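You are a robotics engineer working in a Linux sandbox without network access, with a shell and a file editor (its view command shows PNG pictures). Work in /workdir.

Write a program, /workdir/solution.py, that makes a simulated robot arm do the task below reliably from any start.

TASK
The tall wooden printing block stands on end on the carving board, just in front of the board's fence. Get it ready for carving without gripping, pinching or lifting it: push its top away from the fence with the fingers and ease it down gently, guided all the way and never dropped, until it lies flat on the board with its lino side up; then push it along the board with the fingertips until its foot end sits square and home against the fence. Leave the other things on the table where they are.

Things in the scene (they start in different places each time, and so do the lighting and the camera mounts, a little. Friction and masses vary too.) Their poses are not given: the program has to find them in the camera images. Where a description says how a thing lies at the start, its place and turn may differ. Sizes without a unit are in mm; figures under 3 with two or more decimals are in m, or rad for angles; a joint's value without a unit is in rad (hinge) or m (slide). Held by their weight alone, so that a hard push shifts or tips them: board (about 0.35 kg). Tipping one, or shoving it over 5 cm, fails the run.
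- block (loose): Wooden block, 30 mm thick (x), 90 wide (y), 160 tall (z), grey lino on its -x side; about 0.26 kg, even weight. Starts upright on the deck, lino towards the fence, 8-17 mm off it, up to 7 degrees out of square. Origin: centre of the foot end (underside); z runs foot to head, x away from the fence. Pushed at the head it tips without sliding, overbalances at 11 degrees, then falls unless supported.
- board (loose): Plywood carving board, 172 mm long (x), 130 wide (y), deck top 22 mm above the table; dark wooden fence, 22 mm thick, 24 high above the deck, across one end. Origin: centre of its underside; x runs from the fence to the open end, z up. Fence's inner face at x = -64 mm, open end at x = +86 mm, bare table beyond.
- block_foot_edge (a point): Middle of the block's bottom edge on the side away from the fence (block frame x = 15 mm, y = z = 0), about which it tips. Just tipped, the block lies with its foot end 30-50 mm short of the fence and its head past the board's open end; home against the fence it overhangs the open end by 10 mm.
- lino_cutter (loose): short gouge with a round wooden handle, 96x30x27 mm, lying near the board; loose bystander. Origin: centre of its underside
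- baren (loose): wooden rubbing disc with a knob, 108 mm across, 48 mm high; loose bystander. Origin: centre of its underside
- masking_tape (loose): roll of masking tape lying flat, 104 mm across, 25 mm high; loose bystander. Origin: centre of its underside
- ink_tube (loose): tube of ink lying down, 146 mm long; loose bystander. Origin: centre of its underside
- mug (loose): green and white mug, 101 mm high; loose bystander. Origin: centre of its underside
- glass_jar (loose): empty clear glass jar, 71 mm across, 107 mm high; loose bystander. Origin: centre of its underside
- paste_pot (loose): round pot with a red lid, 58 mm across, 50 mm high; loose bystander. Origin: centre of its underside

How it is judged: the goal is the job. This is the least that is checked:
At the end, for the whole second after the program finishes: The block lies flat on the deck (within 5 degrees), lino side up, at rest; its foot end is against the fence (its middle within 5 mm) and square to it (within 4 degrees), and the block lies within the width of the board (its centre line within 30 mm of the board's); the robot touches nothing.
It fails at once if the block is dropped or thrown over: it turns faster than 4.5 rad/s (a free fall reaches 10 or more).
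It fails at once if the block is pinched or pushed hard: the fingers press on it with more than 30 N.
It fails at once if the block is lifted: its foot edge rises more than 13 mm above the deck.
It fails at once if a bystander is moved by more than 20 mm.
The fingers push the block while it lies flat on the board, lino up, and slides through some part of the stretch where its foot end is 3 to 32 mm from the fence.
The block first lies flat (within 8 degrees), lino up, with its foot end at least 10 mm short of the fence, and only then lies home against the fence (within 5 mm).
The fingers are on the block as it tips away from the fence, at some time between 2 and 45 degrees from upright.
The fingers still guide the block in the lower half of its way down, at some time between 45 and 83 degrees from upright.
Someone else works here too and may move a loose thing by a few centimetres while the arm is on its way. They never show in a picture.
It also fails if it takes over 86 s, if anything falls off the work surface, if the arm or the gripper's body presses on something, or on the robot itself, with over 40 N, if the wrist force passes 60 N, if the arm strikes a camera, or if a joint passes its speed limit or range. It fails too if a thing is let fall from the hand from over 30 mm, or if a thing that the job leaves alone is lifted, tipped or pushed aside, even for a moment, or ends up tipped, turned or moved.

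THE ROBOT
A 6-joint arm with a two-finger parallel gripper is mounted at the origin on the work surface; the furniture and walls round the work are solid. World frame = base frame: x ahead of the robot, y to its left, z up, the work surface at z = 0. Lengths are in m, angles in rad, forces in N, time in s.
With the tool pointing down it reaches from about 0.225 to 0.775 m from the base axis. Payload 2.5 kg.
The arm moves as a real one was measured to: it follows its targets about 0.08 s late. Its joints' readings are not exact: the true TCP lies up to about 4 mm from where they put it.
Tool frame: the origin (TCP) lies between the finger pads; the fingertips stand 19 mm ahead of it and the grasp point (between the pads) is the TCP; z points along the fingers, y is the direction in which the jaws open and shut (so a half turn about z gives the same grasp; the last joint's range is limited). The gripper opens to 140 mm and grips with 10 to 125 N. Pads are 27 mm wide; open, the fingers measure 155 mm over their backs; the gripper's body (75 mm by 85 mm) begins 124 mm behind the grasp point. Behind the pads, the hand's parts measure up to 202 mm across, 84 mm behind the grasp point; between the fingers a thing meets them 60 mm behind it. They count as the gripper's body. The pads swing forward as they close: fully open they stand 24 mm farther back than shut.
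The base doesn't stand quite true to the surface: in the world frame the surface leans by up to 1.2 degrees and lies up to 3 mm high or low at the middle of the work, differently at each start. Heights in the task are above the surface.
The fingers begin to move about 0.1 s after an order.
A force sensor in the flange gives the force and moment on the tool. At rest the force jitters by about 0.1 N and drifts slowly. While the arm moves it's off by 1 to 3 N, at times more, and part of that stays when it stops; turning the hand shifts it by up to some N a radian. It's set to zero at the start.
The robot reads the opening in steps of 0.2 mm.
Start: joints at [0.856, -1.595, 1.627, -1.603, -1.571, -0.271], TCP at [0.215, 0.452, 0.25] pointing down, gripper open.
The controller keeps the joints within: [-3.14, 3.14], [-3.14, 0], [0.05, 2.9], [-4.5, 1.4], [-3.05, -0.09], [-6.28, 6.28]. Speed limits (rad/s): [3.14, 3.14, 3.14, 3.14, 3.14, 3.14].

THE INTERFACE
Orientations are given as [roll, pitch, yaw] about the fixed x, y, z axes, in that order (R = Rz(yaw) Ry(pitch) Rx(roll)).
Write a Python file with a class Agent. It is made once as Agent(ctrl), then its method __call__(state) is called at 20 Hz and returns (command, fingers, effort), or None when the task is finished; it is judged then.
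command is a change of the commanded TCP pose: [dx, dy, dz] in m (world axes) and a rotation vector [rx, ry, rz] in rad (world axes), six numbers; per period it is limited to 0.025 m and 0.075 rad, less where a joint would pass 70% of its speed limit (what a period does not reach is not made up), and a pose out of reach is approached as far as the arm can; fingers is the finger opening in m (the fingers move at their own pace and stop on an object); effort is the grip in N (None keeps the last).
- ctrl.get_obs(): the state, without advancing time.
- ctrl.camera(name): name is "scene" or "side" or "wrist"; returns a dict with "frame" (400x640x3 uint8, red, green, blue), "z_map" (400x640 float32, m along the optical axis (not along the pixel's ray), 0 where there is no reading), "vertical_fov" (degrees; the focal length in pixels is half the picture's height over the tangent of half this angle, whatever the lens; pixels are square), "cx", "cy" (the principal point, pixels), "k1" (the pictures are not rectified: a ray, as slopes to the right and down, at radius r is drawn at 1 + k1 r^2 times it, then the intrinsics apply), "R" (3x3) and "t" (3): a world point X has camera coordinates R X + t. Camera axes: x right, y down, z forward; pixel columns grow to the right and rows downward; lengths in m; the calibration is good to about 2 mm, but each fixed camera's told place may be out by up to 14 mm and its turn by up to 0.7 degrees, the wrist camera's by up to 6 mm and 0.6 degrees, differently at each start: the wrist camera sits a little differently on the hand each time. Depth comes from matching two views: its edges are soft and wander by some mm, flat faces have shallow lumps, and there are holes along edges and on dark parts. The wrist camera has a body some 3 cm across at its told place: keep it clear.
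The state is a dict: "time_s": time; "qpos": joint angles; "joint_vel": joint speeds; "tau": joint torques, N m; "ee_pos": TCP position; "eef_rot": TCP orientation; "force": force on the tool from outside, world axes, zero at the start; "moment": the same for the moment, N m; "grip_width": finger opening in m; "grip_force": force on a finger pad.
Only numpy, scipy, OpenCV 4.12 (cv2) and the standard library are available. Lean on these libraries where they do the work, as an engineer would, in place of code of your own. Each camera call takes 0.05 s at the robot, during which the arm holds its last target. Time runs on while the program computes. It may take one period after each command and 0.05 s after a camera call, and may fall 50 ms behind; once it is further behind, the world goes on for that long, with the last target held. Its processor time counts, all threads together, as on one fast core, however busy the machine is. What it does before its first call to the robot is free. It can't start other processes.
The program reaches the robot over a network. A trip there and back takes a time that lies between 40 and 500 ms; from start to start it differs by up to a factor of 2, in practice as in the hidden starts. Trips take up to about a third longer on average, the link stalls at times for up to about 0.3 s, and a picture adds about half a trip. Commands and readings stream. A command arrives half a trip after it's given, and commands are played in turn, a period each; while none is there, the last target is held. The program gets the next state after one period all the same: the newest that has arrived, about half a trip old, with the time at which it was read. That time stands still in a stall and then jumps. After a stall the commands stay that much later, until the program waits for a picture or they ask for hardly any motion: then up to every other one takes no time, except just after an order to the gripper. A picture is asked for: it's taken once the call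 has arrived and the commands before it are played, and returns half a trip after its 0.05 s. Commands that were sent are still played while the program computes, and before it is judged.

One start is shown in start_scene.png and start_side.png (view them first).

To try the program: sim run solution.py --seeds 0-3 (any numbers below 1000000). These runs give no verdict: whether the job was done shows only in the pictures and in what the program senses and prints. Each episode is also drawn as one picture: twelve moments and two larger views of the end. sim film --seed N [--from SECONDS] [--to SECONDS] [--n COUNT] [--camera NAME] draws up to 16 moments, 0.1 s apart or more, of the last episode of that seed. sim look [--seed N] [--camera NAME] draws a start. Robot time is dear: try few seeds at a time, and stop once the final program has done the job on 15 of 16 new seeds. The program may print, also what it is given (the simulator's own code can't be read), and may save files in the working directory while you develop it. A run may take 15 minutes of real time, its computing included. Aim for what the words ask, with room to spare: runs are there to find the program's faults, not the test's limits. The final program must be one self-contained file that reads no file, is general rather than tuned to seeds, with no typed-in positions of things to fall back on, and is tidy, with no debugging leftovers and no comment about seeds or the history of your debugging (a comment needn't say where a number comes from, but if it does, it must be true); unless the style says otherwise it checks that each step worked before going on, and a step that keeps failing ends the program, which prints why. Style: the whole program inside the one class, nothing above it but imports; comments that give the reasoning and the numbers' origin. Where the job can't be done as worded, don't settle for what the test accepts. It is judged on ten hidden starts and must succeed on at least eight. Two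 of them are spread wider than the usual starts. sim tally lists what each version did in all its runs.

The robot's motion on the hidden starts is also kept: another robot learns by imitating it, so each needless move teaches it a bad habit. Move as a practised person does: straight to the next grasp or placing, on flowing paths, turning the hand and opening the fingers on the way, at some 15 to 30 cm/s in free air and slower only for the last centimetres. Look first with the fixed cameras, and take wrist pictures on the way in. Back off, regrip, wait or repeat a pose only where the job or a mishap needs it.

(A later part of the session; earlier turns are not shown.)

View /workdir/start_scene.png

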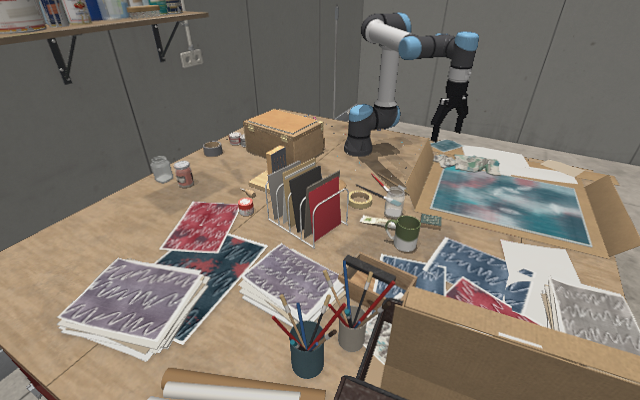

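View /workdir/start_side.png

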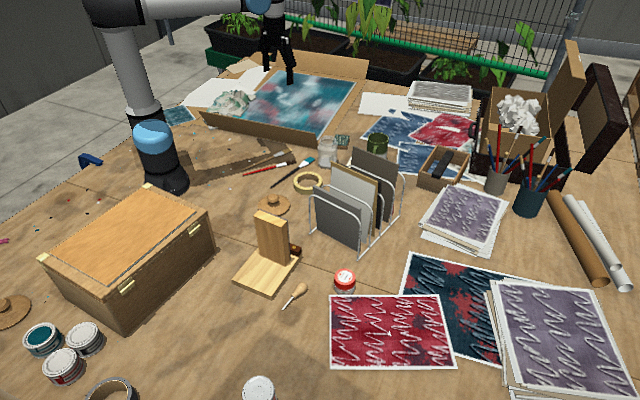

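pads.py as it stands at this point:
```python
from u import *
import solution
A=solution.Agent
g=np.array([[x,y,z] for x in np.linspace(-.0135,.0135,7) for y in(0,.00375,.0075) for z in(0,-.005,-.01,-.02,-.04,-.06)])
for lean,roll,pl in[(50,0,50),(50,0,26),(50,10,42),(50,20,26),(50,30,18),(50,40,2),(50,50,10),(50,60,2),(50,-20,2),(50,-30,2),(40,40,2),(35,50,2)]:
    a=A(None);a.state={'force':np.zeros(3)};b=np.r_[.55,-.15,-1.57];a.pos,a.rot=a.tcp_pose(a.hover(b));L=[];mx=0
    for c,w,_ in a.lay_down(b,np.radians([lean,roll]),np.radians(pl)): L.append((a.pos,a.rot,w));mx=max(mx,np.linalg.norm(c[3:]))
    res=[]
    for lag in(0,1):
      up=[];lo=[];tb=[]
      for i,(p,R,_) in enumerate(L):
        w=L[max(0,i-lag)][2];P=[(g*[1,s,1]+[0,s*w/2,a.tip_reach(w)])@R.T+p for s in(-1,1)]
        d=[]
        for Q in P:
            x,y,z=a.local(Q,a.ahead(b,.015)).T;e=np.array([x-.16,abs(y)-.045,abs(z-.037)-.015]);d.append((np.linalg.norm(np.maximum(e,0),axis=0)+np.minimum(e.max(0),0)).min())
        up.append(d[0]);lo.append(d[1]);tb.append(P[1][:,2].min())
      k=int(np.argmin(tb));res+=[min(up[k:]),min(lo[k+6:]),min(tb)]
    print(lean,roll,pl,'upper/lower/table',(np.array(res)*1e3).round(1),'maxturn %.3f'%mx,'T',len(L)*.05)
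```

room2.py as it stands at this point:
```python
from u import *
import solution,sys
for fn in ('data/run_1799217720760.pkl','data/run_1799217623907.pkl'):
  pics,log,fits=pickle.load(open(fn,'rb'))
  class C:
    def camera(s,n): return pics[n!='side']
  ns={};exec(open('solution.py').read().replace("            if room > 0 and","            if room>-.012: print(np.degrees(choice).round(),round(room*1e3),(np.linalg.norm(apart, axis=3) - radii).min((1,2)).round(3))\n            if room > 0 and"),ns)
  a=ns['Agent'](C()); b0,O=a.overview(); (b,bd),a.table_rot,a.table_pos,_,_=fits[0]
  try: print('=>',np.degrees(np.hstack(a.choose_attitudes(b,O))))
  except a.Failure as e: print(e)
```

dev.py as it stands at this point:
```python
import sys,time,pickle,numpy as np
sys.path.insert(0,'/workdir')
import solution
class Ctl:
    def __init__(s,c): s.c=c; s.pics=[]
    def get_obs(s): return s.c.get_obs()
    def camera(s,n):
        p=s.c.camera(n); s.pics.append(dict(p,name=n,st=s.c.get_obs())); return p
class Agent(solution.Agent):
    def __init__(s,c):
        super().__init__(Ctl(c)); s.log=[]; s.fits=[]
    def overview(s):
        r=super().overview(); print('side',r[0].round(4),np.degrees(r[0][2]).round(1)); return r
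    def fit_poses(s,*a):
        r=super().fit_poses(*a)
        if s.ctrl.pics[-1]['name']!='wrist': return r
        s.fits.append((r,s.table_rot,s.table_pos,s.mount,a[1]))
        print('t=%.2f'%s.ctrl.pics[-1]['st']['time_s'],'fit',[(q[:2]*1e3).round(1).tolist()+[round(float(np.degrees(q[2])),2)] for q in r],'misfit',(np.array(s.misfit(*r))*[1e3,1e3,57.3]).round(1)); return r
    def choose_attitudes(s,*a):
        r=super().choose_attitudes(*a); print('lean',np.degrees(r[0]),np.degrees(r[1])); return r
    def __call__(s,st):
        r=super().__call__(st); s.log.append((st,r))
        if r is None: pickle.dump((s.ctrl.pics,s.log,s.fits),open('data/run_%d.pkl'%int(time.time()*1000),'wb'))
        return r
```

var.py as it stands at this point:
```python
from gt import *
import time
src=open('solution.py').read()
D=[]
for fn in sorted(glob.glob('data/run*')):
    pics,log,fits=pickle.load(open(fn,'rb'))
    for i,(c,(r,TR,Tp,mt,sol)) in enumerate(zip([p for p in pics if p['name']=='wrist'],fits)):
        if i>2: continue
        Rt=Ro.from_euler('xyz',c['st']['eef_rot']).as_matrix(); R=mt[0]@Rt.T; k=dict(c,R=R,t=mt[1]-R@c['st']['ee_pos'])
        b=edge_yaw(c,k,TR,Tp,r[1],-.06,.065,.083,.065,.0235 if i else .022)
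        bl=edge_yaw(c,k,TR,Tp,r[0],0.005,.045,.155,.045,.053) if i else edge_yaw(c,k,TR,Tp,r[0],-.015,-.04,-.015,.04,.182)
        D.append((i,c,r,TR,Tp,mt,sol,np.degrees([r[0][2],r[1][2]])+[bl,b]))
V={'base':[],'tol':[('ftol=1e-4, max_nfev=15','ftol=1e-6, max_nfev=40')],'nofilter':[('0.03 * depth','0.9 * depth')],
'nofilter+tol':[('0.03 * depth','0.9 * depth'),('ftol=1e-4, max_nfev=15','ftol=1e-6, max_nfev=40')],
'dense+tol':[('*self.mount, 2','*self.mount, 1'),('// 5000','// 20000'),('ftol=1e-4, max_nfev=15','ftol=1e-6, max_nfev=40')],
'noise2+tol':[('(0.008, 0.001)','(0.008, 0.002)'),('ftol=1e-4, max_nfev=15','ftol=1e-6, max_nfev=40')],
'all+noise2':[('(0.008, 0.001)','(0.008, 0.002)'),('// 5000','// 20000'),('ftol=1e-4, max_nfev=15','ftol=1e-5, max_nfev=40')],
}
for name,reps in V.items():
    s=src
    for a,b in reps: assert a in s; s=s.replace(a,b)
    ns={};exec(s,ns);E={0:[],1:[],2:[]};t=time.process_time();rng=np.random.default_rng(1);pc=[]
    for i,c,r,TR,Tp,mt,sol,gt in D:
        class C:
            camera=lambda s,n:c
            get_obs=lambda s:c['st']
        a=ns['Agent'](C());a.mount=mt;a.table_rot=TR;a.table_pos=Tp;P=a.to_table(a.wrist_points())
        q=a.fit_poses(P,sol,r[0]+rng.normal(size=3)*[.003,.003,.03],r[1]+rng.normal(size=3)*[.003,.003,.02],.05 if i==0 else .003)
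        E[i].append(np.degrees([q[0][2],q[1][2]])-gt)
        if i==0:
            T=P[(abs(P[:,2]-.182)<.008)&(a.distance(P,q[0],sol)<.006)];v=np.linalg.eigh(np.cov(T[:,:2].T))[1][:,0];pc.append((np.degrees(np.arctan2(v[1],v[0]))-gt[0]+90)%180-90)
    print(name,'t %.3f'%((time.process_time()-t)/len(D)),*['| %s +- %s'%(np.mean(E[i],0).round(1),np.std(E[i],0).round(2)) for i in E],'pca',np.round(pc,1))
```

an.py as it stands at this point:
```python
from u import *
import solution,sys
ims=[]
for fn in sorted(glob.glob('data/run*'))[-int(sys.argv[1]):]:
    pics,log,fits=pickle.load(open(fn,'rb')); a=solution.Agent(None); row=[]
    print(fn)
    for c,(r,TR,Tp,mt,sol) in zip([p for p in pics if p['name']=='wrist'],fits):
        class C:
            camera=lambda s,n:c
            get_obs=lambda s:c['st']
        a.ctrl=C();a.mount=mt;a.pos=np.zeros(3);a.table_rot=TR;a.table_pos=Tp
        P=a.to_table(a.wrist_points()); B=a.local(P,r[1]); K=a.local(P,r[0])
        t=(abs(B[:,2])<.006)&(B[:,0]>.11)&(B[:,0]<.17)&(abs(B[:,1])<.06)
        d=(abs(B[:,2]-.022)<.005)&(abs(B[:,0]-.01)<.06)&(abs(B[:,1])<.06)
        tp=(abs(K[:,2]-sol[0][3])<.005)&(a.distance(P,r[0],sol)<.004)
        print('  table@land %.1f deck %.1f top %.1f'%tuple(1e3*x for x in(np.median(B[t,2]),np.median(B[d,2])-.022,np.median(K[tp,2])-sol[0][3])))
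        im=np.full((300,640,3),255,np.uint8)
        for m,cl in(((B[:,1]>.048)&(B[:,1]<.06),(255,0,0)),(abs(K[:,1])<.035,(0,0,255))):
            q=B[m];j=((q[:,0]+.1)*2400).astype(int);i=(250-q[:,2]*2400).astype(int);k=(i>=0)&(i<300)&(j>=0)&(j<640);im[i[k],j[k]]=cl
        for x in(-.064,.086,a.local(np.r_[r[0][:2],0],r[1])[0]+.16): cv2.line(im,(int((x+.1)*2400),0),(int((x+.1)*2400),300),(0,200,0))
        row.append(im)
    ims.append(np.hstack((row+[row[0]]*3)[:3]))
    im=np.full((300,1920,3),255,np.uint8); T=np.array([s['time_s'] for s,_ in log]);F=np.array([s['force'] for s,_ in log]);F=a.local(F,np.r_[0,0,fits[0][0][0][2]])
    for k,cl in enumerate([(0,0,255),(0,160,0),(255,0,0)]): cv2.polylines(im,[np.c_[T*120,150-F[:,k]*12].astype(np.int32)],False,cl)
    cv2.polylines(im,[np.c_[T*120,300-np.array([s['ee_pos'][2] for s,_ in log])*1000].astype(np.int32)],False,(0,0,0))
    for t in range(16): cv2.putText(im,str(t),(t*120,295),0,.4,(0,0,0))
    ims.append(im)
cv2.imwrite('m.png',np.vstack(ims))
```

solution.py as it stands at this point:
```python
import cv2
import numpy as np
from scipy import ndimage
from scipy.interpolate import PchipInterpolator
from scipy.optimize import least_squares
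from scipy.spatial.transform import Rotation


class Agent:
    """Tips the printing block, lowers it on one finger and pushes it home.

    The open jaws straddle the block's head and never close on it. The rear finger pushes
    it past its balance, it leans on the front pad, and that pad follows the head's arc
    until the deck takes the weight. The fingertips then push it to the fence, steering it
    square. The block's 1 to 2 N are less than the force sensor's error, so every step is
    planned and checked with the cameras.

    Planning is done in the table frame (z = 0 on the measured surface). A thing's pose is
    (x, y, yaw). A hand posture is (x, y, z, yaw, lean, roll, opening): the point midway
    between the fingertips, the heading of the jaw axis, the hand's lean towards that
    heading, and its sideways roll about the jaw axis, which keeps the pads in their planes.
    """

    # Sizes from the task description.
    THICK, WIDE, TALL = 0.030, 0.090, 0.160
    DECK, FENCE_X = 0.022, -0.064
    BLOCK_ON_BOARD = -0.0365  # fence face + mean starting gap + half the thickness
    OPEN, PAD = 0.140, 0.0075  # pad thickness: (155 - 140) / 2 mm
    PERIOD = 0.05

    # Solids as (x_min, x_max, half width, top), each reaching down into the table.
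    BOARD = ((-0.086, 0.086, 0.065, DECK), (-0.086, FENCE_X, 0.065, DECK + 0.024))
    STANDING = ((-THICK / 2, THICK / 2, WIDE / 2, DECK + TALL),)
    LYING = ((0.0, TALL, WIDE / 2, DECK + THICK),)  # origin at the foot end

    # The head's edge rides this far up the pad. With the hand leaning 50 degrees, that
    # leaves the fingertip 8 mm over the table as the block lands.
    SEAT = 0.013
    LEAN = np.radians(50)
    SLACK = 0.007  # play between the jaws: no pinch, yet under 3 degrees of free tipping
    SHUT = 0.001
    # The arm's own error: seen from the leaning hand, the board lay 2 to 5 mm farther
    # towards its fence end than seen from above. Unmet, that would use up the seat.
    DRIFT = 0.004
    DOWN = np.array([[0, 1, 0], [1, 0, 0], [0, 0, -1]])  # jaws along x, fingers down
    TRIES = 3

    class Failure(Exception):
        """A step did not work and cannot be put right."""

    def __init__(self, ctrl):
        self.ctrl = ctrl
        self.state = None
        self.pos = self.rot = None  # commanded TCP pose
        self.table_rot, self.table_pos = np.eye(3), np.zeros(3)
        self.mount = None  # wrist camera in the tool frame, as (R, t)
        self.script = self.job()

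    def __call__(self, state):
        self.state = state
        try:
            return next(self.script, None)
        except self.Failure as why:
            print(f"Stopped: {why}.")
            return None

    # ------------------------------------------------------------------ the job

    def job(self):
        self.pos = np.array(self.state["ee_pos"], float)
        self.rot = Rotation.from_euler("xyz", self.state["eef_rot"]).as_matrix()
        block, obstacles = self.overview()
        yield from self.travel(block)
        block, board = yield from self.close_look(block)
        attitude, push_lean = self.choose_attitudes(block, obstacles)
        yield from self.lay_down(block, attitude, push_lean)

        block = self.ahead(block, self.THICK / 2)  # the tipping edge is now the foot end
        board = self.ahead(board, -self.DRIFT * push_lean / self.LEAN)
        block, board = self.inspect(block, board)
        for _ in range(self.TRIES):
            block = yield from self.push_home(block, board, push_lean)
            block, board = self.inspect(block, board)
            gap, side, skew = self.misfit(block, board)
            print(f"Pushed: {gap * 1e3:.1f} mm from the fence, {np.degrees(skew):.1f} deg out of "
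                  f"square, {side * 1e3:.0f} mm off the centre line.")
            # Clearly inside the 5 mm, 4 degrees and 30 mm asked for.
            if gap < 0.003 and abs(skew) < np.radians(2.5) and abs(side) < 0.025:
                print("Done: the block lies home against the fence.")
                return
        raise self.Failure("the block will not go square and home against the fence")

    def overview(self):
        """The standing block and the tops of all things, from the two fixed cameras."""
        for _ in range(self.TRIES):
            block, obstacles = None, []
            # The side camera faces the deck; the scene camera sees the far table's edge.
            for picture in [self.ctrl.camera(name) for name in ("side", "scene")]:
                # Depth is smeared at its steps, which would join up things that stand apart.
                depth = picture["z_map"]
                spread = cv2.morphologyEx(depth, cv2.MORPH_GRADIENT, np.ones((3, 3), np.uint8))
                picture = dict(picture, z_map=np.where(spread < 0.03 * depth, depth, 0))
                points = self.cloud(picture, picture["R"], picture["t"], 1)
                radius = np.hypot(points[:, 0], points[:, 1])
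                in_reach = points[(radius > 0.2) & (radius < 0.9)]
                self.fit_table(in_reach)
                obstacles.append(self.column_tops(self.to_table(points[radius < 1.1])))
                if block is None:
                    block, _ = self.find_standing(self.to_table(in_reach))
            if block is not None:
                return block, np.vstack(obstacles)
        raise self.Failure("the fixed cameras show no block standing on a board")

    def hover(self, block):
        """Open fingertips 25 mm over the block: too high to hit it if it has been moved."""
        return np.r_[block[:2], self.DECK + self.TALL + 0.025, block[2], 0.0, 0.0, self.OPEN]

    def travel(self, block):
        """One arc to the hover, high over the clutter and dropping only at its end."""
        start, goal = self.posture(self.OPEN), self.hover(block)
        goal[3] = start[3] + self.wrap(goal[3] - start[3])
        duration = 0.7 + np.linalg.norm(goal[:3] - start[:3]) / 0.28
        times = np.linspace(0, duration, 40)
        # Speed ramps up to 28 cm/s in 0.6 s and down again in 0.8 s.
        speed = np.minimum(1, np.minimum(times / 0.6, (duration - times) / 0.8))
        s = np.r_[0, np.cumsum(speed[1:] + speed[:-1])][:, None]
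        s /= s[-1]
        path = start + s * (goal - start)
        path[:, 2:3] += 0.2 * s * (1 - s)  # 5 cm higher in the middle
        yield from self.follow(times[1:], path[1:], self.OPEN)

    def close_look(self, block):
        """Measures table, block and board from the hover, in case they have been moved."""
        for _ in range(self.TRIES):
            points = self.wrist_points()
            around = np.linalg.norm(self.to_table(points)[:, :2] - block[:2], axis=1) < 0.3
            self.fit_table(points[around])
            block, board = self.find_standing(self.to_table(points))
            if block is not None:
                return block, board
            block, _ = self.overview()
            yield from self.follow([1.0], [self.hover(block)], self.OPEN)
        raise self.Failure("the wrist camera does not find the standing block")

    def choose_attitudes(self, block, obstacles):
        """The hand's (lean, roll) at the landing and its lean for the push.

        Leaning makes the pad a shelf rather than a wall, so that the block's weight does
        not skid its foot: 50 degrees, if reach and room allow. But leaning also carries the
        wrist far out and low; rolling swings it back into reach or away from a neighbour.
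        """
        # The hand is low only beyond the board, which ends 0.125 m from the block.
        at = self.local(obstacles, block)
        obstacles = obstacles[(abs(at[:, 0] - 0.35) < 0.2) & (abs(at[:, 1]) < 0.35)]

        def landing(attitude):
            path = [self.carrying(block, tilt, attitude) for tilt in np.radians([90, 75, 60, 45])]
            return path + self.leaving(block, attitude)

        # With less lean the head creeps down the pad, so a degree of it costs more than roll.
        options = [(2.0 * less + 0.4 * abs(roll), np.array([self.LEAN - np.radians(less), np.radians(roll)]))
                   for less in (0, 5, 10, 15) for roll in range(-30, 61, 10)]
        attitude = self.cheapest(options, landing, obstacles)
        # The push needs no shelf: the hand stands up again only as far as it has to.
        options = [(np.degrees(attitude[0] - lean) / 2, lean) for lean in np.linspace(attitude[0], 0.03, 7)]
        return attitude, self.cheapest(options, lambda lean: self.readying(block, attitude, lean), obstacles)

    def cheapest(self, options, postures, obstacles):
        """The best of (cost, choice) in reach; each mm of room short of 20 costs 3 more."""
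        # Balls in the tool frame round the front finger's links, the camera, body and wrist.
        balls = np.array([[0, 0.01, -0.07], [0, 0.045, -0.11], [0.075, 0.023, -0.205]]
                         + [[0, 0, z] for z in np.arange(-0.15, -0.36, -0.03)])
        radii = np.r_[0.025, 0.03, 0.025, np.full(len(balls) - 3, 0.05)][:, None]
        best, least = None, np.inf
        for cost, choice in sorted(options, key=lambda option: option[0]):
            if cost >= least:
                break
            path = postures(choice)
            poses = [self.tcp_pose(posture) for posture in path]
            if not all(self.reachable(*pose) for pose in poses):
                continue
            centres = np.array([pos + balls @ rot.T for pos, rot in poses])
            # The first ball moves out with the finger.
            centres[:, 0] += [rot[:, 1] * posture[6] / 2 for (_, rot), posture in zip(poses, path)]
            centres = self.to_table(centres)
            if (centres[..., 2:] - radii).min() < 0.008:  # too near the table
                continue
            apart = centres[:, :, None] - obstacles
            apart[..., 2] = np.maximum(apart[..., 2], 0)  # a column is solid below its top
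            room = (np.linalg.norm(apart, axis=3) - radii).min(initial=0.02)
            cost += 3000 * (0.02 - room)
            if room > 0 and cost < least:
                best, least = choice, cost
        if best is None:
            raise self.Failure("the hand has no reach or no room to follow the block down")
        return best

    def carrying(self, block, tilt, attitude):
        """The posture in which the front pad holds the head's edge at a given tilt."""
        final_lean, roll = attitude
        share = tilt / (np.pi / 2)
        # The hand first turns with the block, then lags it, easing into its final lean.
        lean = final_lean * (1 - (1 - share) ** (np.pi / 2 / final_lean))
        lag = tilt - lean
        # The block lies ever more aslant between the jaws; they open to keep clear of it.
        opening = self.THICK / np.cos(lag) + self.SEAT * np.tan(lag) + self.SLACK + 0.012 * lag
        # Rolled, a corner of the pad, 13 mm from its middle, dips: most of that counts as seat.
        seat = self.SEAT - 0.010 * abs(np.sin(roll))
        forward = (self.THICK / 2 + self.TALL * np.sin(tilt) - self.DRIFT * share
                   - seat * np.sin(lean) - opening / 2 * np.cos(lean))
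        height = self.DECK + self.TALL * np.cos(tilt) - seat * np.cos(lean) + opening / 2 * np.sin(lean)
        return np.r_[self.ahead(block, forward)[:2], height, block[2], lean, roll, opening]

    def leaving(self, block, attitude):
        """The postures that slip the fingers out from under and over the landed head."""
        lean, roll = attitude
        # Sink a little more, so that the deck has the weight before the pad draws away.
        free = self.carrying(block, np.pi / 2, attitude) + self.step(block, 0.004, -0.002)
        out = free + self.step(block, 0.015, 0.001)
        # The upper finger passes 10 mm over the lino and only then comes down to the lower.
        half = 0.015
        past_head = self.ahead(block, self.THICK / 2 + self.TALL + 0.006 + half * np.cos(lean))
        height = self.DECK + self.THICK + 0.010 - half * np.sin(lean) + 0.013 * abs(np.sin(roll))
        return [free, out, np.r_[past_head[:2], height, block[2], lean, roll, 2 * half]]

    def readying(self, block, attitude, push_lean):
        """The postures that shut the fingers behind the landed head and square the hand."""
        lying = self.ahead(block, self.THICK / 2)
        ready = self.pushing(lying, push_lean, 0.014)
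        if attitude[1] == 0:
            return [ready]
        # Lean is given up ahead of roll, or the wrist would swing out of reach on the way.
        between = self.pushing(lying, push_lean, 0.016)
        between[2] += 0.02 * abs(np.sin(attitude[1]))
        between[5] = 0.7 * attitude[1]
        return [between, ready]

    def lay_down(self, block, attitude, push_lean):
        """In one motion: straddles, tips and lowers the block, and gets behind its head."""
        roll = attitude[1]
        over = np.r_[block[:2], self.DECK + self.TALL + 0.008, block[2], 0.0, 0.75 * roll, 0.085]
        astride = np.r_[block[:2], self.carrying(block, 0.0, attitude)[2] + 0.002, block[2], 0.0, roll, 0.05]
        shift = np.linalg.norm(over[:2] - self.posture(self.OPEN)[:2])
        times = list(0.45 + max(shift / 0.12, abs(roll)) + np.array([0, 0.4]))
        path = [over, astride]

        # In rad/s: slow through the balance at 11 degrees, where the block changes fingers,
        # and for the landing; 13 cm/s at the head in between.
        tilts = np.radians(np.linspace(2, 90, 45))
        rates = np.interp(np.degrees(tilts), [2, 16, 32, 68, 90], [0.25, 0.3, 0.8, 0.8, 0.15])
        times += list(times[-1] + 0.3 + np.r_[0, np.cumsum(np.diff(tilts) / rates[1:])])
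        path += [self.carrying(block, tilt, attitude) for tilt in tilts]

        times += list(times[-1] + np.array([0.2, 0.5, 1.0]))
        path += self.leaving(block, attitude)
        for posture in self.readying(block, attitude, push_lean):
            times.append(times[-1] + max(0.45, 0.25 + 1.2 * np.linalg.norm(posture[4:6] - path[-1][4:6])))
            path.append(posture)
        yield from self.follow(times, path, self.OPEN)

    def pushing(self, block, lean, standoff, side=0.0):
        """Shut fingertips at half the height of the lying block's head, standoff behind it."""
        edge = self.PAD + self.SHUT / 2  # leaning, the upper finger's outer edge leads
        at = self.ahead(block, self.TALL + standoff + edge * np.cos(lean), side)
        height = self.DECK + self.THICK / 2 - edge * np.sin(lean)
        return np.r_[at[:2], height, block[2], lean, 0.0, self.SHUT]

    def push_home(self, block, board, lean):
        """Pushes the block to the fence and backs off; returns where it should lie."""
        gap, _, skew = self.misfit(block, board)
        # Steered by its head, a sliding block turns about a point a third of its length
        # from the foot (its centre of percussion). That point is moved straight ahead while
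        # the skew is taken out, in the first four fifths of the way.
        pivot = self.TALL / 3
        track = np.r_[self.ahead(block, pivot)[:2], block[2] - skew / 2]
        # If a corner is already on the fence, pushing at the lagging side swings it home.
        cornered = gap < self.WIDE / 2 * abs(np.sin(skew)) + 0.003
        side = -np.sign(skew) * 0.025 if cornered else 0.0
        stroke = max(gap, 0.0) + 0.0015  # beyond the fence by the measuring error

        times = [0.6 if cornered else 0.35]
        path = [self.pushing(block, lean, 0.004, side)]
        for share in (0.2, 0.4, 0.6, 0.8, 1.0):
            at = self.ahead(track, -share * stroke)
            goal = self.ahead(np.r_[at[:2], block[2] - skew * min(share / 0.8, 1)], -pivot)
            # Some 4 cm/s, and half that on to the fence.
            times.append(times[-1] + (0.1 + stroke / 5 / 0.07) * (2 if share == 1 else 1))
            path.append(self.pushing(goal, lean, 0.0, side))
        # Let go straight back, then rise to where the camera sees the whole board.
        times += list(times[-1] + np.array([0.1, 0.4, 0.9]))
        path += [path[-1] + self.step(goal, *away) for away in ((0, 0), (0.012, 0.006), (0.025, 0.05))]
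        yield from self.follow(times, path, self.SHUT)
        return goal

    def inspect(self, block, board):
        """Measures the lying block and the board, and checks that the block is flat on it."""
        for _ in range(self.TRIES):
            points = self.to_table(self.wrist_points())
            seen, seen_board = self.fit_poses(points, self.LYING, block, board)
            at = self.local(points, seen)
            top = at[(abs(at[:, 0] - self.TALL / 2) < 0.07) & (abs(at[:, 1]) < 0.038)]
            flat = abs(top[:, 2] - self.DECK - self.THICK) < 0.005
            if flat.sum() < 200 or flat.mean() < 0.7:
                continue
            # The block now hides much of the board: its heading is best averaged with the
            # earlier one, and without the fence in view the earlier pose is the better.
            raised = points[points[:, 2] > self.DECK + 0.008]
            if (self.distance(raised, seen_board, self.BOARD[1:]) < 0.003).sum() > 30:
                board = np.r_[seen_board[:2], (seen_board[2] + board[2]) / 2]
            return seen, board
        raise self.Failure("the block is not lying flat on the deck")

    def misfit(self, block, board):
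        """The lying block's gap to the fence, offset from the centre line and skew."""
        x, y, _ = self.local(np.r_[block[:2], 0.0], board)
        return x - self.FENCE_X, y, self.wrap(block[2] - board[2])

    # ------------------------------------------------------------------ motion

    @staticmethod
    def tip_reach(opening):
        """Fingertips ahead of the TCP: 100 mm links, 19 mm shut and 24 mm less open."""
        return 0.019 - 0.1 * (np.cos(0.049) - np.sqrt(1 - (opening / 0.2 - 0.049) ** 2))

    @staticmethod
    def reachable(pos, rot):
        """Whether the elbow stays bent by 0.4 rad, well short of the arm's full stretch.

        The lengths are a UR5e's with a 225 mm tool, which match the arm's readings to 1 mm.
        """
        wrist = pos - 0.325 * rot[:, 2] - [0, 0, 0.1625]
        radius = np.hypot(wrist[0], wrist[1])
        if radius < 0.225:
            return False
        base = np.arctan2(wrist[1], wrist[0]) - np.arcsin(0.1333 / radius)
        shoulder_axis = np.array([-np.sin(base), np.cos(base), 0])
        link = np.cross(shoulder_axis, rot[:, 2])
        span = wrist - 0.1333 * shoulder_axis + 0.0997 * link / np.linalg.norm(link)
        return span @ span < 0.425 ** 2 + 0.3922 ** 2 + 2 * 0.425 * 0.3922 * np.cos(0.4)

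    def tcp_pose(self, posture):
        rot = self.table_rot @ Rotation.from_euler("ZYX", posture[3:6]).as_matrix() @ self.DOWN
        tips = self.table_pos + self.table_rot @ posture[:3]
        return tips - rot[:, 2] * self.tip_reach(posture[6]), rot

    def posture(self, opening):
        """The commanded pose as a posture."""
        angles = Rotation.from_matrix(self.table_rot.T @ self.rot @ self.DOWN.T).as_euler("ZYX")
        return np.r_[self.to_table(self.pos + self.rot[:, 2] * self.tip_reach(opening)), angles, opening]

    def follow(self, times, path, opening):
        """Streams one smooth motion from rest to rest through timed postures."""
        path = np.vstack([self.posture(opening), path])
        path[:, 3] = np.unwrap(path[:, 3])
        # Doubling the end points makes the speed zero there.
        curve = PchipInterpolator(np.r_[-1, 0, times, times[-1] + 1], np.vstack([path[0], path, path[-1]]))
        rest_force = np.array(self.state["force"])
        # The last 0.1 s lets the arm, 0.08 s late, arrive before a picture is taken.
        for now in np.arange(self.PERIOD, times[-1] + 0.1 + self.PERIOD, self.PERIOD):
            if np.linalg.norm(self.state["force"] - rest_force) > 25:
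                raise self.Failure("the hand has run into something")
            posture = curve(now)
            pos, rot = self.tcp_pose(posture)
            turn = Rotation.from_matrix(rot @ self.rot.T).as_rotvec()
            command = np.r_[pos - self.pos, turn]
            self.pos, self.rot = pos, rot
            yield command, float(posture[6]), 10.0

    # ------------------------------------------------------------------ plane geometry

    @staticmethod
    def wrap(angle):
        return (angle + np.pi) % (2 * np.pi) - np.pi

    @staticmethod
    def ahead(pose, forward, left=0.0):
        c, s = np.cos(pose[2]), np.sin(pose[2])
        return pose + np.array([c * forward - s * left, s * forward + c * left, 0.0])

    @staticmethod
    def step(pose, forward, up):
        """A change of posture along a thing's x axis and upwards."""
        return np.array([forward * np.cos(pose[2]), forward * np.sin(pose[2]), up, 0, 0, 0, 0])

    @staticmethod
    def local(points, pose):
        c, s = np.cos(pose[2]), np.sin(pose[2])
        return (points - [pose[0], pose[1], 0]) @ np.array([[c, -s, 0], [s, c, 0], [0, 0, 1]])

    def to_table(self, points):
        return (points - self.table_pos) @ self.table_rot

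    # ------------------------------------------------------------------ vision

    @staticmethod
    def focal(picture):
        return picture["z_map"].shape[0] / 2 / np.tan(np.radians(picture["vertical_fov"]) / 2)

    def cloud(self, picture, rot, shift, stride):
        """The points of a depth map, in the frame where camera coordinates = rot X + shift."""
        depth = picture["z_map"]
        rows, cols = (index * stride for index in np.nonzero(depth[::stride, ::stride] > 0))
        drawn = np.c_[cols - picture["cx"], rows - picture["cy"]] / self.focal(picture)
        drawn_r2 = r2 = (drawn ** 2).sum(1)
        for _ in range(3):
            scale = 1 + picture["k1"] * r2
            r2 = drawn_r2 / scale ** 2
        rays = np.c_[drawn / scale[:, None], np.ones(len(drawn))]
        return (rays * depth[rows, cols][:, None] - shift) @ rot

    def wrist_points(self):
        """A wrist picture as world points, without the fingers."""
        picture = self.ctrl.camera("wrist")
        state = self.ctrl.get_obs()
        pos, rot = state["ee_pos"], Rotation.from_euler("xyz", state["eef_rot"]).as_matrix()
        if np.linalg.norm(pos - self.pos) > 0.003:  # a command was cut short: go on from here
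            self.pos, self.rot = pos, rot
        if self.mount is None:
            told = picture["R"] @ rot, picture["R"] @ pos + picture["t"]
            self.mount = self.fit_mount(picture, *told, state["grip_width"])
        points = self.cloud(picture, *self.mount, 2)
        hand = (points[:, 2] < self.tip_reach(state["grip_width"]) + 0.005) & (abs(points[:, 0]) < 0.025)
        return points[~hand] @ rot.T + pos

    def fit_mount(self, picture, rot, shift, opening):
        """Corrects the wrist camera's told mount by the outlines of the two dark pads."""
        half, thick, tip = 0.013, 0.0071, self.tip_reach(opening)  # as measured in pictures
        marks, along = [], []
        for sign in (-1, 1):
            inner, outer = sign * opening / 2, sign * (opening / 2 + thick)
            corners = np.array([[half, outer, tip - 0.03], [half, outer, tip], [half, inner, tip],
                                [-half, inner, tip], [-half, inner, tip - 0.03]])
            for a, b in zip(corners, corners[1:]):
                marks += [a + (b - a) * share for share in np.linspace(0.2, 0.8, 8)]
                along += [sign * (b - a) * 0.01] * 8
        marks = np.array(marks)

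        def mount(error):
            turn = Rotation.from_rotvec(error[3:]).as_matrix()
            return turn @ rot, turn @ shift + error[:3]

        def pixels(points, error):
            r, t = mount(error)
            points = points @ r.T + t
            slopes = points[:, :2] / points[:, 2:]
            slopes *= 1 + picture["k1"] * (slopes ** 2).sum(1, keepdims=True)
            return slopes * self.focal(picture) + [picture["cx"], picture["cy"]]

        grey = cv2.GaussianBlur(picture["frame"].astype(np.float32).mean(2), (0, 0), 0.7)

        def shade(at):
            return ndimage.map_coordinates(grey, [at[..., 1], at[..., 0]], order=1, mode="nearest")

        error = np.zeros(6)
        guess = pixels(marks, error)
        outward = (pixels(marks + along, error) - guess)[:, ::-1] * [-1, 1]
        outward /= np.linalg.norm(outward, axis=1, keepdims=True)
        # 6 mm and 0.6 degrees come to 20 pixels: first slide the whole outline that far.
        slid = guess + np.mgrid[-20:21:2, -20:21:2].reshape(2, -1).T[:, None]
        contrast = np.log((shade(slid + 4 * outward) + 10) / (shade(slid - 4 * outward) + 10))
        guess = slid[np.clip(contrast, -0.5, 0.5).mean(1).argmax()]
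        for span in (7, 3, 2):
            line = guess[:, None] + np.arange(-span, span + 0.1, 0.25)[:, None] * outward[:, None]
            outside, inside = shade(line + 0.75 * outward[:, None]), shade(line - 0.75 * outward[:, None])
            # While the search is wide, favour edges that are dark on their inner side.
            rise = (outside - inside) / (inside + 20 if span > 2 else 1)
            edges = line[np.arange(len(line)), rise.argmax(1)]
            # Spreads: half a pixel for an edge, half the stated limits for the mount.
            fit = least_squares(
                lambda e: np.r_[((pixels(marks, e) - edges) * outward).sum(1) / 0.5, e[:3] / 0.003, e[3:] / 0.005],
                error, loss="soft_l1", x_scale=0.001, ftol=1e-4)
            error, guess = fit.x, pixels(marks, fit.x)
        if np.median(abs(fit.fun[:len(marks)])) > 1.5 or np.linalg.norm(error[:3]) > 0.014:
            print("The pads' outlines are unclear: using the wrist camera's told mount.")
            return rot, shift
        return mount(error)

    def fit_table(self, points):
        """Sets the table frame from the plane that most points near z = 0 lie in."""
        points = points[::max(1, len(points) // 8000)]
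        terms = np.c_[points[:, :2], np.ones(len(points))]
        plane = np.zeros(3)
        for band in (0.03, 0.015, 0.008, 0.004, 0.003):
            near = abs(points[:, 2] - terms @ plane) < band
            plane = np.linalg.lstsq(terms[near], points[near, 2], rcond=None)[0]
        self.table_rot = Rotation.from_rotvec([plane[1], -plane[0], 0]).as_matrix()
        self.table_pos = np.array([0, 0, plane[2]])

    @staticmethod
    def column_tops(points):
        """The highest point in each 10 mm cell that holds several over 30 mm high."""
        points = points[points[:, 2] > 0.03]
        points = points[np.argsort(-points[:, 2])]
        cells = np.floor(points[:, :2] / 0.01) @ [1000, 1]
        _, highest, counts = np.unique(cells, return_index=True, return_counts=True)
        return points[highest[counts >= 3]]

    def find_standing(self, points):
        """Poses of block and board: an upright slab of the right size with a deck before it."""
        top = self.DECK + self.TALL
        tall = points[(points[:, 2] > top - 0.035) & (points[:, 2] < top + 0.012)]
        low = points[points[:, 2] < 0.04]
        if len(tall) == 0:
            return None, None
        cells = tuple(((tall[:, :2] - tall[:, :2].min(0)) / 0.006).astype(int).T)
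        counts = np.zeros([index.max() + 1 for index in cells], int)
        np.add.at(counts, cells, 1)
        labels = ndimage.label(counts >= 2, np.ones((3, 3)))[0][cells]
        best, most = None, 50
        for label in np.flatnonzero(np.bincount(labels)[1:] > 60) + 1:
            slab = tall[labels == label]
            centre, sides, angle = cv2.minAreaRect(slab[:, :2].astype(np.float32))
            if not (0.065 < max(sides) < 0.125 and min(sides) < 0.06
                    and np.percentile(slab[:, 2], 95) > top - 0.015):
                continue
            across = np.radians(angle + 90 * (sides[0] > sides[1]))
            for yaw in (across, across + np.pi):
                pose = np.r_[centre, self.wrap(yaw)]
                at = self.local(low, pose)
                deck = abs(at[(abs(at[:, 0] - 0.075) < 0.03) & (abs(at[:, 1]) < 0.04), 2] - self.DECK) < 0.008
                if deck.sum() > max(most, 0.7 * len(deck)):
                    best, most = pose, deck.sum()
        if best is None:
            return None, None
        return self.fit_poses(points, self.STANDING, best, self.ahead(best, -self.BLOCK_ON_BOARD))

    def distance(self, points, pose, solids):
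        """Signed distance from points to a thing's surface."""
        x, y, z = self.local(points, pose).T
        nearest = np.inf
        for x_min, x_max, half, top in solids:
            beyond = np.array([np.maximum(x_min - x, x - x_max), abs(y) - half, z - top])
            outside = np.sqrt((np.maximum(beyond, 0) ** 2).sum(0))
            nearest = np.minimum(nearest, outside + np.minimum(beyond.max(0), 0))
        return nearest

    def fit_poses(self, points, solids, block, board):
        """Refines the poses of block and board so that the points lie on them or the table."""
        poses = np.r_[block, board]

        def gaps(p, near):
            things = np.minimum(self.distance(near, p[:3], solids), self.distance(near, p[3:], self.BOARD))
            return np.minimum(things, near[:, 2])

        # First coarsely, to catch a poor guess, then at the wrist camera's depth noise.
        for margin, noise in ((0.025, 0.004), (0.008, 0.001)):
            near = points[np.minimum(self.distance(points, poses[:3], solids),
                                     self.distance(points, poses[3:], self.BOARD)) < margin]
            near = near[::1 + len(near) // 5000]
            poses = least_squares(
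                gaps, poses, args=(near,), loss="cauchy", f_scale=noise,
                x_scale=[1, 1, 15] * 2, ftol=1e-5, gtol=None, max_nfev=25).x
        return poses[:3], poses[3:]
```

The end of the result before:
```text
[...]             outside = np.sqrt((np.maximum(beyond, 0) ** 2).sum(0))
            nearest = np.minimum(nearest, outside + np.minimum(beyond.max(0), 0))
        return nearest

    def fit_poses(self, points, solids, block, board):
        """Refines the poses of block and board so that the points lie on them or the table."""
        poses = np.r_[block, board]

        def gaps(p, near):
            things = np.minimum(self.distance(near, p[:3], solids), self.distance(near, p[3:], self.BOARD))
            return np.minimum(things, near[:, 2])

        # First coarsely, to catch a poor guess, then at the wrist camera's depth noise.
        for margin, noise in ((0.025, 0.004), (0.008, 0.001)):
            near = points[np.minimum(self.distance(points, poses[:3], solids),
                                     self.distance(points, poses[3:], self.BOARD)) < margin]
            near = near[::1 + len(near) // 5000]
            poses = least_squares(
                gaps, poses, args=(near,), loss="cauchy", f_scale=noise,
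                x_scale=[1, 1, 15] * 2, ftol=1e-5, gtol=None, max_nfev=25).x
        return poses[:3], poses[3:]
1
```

```bash
cd /workdir; python3 - <<'E'
s=open('solution.py').read()
def rep(a,b):
    global s
    assert s.count(a)==1,a
    s=s.replace(a,b)
rep(''' - half * np.sin(lean) + 0.013 * abs(np.sin(roll))
        return [free, out, np.r_[past_head[:2], height, block[2], lean, roll, 2 * half]]''',''' - half * np.sin(lean)
        clear = np.r_[past_head[:2], height, block[2], lean, roll, 2 * half]
        # A rolled hand is short of room, and its pads' corners dip: it goes up rather than out.
        return [free, out, clear + abs(np.sin(roll)) * self.step(block, -0.017, 0.035)]''')
rep('''        between[2] += 0.02 * abs(np.sin(attitude[1]))
''','''        between += abs(np.sin(attitude[1])) * self.step(block, -0.014, 0.045)
''')
open('solution.py','w').write(s)
E
python3 pads.py | cut -c1-100; python3 room2.py
cat >> room2.py <<'E'
  att,pl=a.choose_attitudes(b,O);a.state={'force':np.zeros(3)};a.pos,a.rot=a.tcp_pose(a.hover(b));o=[];O=O[a.local(O,b)[:,0]>.15]
  for c,w,_ in a.lay_down(b,att,pl):
    B=np.array([[0,.01+w/2,-.07],[0,.045,-.11],[0,0,-.15],[0,0,-.18]]);ap=a.to_table(a.pos+B@a.rot.T)[:,None]-O;ap[...,2]=np.maximum(ap[...,2],0)
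    o.append(int(1e3*(np.linalg.norm(ap,axis=2).min(1)-[.025,.03,.05,.05]).min())*(1 if a.reachable(a.pos,a.rot) else 1000))
  print(o[-80::2])
E
python3 room2.py | grep -v ' \[0'
python3 - <<'E'
s=open('/workdir/var.py').read()
a=s.index("V={");b=s.index("for name,reps")
K="        poses = np.r_[block, board]\n"
s=s[:a]+"K=%r\nV={'base':[],'flat':[(K,K+'        points=points.copy();points[points[:,2]<.012,2]=0\\n')],'drop':[(K,K+'        points=points[(points[:,2]<.003)|(points[:,2]>.012)]\\n')],'droplow':[(K,K+'        points=points[(points[:,2]>.012)]\\n')]}\n"%K+s[b:]
s=s.replace(",.05 if i==0 else .003","").replace("a.mount=mt;","a.mount=mt;a.pos=np.zeros(3);").replace("'pca',np.round(pc,1))","'\\n  max',[np.abs(E[i]).max(0).round(1) for i in E],'gap',np.round(G,1))").replace("pc=[]","pc=[];G=[]").replace("        if i==0:","        if i==2: G.append(a.misfit(*q)[0]*1e3)\n        if 0:")
open('/workdir/var.py','w').write(s)
E
OMP_NUM_THREADS=1 python3 var.py
```

```text
50 0 50 upper/lower/table [ 8.6 11.2  5.9  8.3 11.4  5.9] maxturn 0.028 T 6.0
50 0 26 upper/lower/table [ 8.5 11.2  5.9  7.9 11.4  5.9] maxturn 0.042 T 6.300000000000001
50 10 42 upper/lower/table [ 8.3 10.6  5.5  7.7 10.6  5.5] maxturn 0.028 T 6.6000000000000005
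50 20 26 upper/lower/table [ 7.5 10.3  5.1  7.1 11.1  5.1] maxturn 0.041 T 7.2
50 30 18 upper/lower/table [ 7.8  8.8  4.8  7.7 10.3  4.8] maxturn 0.045 T 7.7
50 40 2 upper/lower/table [8.3 7.5 4.5 8.3 9.  4.5] maxturn 0.050 T 8.35
50 50 10 upper/lower/table [8.1 5.  4.2 8.1 6.1 4.2] maxturn 0.048 T 8.55
50 60 2 upper/lower/table [7.8 2.9 4.  7.8 3.9 4. ] maxturn 0.049 T 9.05
50 -20 2 upper/lower/table [ 7.5 10.3  5.1  7.1 11.1  5.1] maxturn 0.050 T 7.7
50 -30 2 upper/lower/table [ 8.3  8.8  4.8  8.1 10.4  4.8] maxturn 0.050 T 8.05
40 40 2 upper/lower/table [ 7.5 11.   3.5  7.5 13.1  3.5] maxturn 0.047 T 8.15
35 50 2 upper/lower/table [ 6.4 11.5  2.9  6.4 13.2  2.9] maxturn 0.045 T 8.4
[50. 50.] -7 [ 0.011  0.013  0.045  0.091  0.007 -0.004 -0.007]
[50. 60.] 10 [0.028 0.03  0.052 0.093 0.025 0.014 0.01 ]
[45. 50.] -6 [ 0.016  0.018  0.05   0.094  0.012 -0.    -0.006]
[45. 60.] 10 [0.032 0.033 0.055 0.096 0.029 0.017 0.01 ]
[40. 40.] -8 [ 0.011  0.018  0.052  0.098  0.007 -0.008 -0.008]
[40. 50.] -1 [ 0.023  0.024  0.055  0.097  0.019  0.006 -0.001]
[40. 60.] 11 [0.037 0.036 0.059 0.098 0.034 0.021 0.011]
[35. 40.] 1 [0.021 0.027 0.059 0.103 0.017 0.002 0.001]
[35. 50.] 5 [0.031 0.032 0.061 0.101 0.028 0.013 0.005]
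[35. 60.] 14 [0.044 0.041 0.064 0.102 0.041 0.027 0.014]
10.0 20 [0.038 0.049]
=> [50.         60.          9.76572782]
[50. 30.] 17 [0.042 0.06  0.094 0.145 0.038 0.028 0.017]
[50. 40.] 20 [0.043 0.068 0.098 0.146 0.04  0.037 0.03 ]
18.0 20 [0.068 0.071]
=> [50.         40.         17.81258226]
[50. 50.] -7 [ 0.011  0.013  0.045  0.091  0.007 -0.004 -0.007]
[45. 50.] -6 [ 0.016  0.018  0.05   0.094  0.012 -0.    -0.006]
[40. 40.] -8 [ 0.011  0.018  0.052  0.098  0.007 -0.008 -0.008]
[40. 50.] -1 [ 0.023  0.024  0.055  0.097  0.019  0.006 -0.001]
=> [50.         60.          9.76572782]
[50. 50.] -7 [ 0.011  0.013  0.045  0.091  0.007 -0.004 -0.007]
[45. 50.] -6 [ 0.016  0.018  0.05   0.094  0.012 -0.    -0.006]
[40. 40.] -8 [ 0.011  0.018  0.052  0.098  0.007 -0.008 -0.008]
[40. 50.] -1 [ 0.023  0.024  0.055  0.097  0.019  0.006 -0.001]
[27, 27, 27, 27, 28, 28, 27, 25, 22, 17, 14, 12, 11, 10, 10, 9, 9, 8, 6, 6, 8, 11, 17, 22, 27, 32, 36, 37, 37, 38, 38, 39, 41, 43, 46, 46, 47, 48, 48, 48]
=> [50.         40.         17.81258226]
[74, 68, 63, 61, 59, 58, 58, 58, 58, 59, 59, 57, 55, 52, 46, 41, 37, 33, 30, 30, 29, 29, 30, 32, 36, 42, 49, 56, 63, 67, 67, 66, 65, 65, 65, 66, 68, 70, 71, 71]
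base t 0.133 | [ 0.2 -0.3] +- [0.42 0.79] | [-0.3  0.7] +- [0.21 1.41] | [-0.2  0.2] +- [0.25 0.99] 
  max [array([0.9, 1.7]), array([0.6, 4.9]), array([0.9, 3.5])] gap [ 0.5  1.6 -0.1  0.9  0.8  1.1  0.   2.3 -0.5  0.   0.3 -0.3  0.8 -4.8
  0.3]
flat t 0.110 | [ 0.2 -0.6] +- [0.51 1.  ] | [-0.3  0. ] +- [0.19 0.86] | [-0.2 -0.1] +- [0.25 0.64] 
  max [array([1.2, 2.5]), array([0.6, 3. ]), array([0.9, 2.3])] gap [ 0.7  0.7 -0.3  0.8  0.5  0.9  0.1  2.3 -0.7  0.2  0.3  0.2  0.8  0.4
  0.5]
drop t 0.104 | [ 0.2 -0.6] +- [0.51 1.01] | [-0.2  0.2] +- [0.19 1.11] | [-0.2  1.3] +- [0.25 5.02] 
  max [array([1.3, 2.7]), array([0.5, 2.9]), array([ 0.9, 20. ])] gap [ 0.4  1.7 -0.5  0.4  1.5  0.6 -0.5  2.4 -0.6  0.1 -0.   0.1  0.9 -2.6
  0.4]
droplow t 0.083 | [ 0.2 -0.6] +- [0.55 0.97] | [-0.   0.6] +- [0.21 1.43] | [-0.1  0.3] +- [0.27 0.76] 
  max [array([1.6, 2.4]), array([0.4, 5.8]), array([0.9, 3. ])] gap [ 0.2  0.6 -0.3  0.5  0.4  0.7  0.   2.6 -0.3  0.4  0.3  0.1  1.2 -4.1
  0.5]
```

```bash
cd /workdir; python3 - <<'E'
s=open('solution.py').read()
def rep(a,b):
    global s
    assert s.count(a)==1,a
    s=s.replace(a,b)
rep('''            seen, seen_board = self.fit_poses''','''            points[points[:, 2] < 0.012, 2] = 0  # or paper beside the board passes for its side
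            seen, seen_board = self.fit_poses''')
rep("if gap < 0.003 and abs(skew)","if abs(gap) < 0.003 and abs(skew)")
rep("# The side camera faces the deck; the scene camera sees the far table's edge.","# The side camera faces the deck; the scene camera adds what its picture cuts off.")
rep('''    # The arm's own error: seen from the leaning hand, the board lay 2 to 5 mm farther
    # towards its fence end than seen from above. Unmet, that would use up the seat.
''','''    # As measured, the leaning hand finds the board 2 to 5 mm farther towards its fence end
    # than the upright hand does. Left unmet, that error would use up much of the seat.
''')
rep("# from the foot (its centre of percussion). That point is moved straight ahead while\n        # the skew is taken out,","# from the foot, like a rod struck at its end. That point is moved straight ahead\n        # while the skew is taken out,")
rep('''                lambda e: np.r_[((pixels(marks, e) - edges) * outward).sum(1) / 0.5, e[:3] / 0.003, e[3:] / 0.005],
''','''                lambda e: np.r_[((pixels(marks, e) - edges) * outward).sum(1) / 0.5,
                                e[:3] / 0.003, e[3:] / 0.005],
''')
rep('''        roll = attitude[1]
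        over =''','''        roll = attitude[1]
        # The jaws narrow on the way down, but stay 10 mm clear of each face until astride.
        over =''')
rep('''        times += list(times[-1] + np.array([0.2, 0.5, 1.0]))
''','''        # Some 4 cm/s while close round the head, and turning at under 1 rad/s.
        times += list(times[-1] + np.array([0.2, 0.5, 1.0]))
''')
rep("Some 4 cm/s while close round the head, and turning at under 1 rad/s.","A few cm/s while close round the head, and turning at 1 rad/s at most.")
rep('''            if np.linalg.norm(self.state["force"] - rest_force) > 25:
''','''            # The job takes under 10 N and the sensor errs by a few; 40 N is the limit.
            if np.linalg.norm(self.state["force"] - rest_force) > 25:
''')
open('solution.py','w').write(s)
E
for s in 110 129; do sim run dev.py --seeds $s | grep -v -e ' run$' -e drawn; done; python3 an.py 2 >/dev/null;python3 -c "
import cv2,numpy as np
m=cv2.imread('m.png'); cv2.imwrite('m2.png',np.vstack([m[i*600+300:i*600+600] for i in range(2)]))"
```

View /workdir/m2.png

```text
seed 110: ran (17.54 s, 0.15 s of it while the program computed)
  peaks (forces smoothed over 0.04 s; joint_speed as a share of its limit): {'wrist_N': 2.75, 'joint_speed': 0.36}
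  printed:
    side [ 0.6493 -0.2319 -1.1745] -67.3
    t=4.24 fit [[648.5, -223.0, -66.0], [667.4, -252.2, -70.46]] misfit [30.1 -8.1  4.5]
    lean [50. 60.] 9.765727821160393
    t=13.38 fit [[654.6, -232.7, -67.01], [665.1, -251.1, -71.91]] misfit [43.3 -4.3  4.9]
    t=16.23 fit [[642.6, -192.0, -70.38], [664.3, -251.6, -71.74]] misfit [ 0.6 -1.9  1.4]
    Pushed: 0.6 mm from the fence, 0.7 deg out of square, -1 mm off the centre line.
    Done: the block lies home against the fence.
seed 129: ran (16.17 s, 0.14 s of it while the program computed)
  peaks (forces smoothed over 0.04 s; joint_speed as a share of its limit): {'wrist_N': 4.01, 'joint_speed': 0.39}
  printed:
    side [ 0.5905 -0.2072 -1.3378] -76.7
    t=4.03 fit [[597.5, -209.6, -76.62], [601.2, -244.0, -74.93]] misfit [29.9  5.4 -1.7]
    lean [50. 30.] 17.812582256928316
    t=11.96 fit [[602.7, -220.7, -77.55], [602.1, -242.8, -74.3]] misfit [42.9  6.5 -3.2]
    t=14.84 fit [[590.2, -178.6, -75.04], [601.2, -241.4, -74.12]] misfit [ 0.5  6.7 -0.9]
    Pushed: 0.5 mm from the fence, -0.5 deg out of square, 6 mm off the centre line.
    Done: the block lies home against the fence.
```

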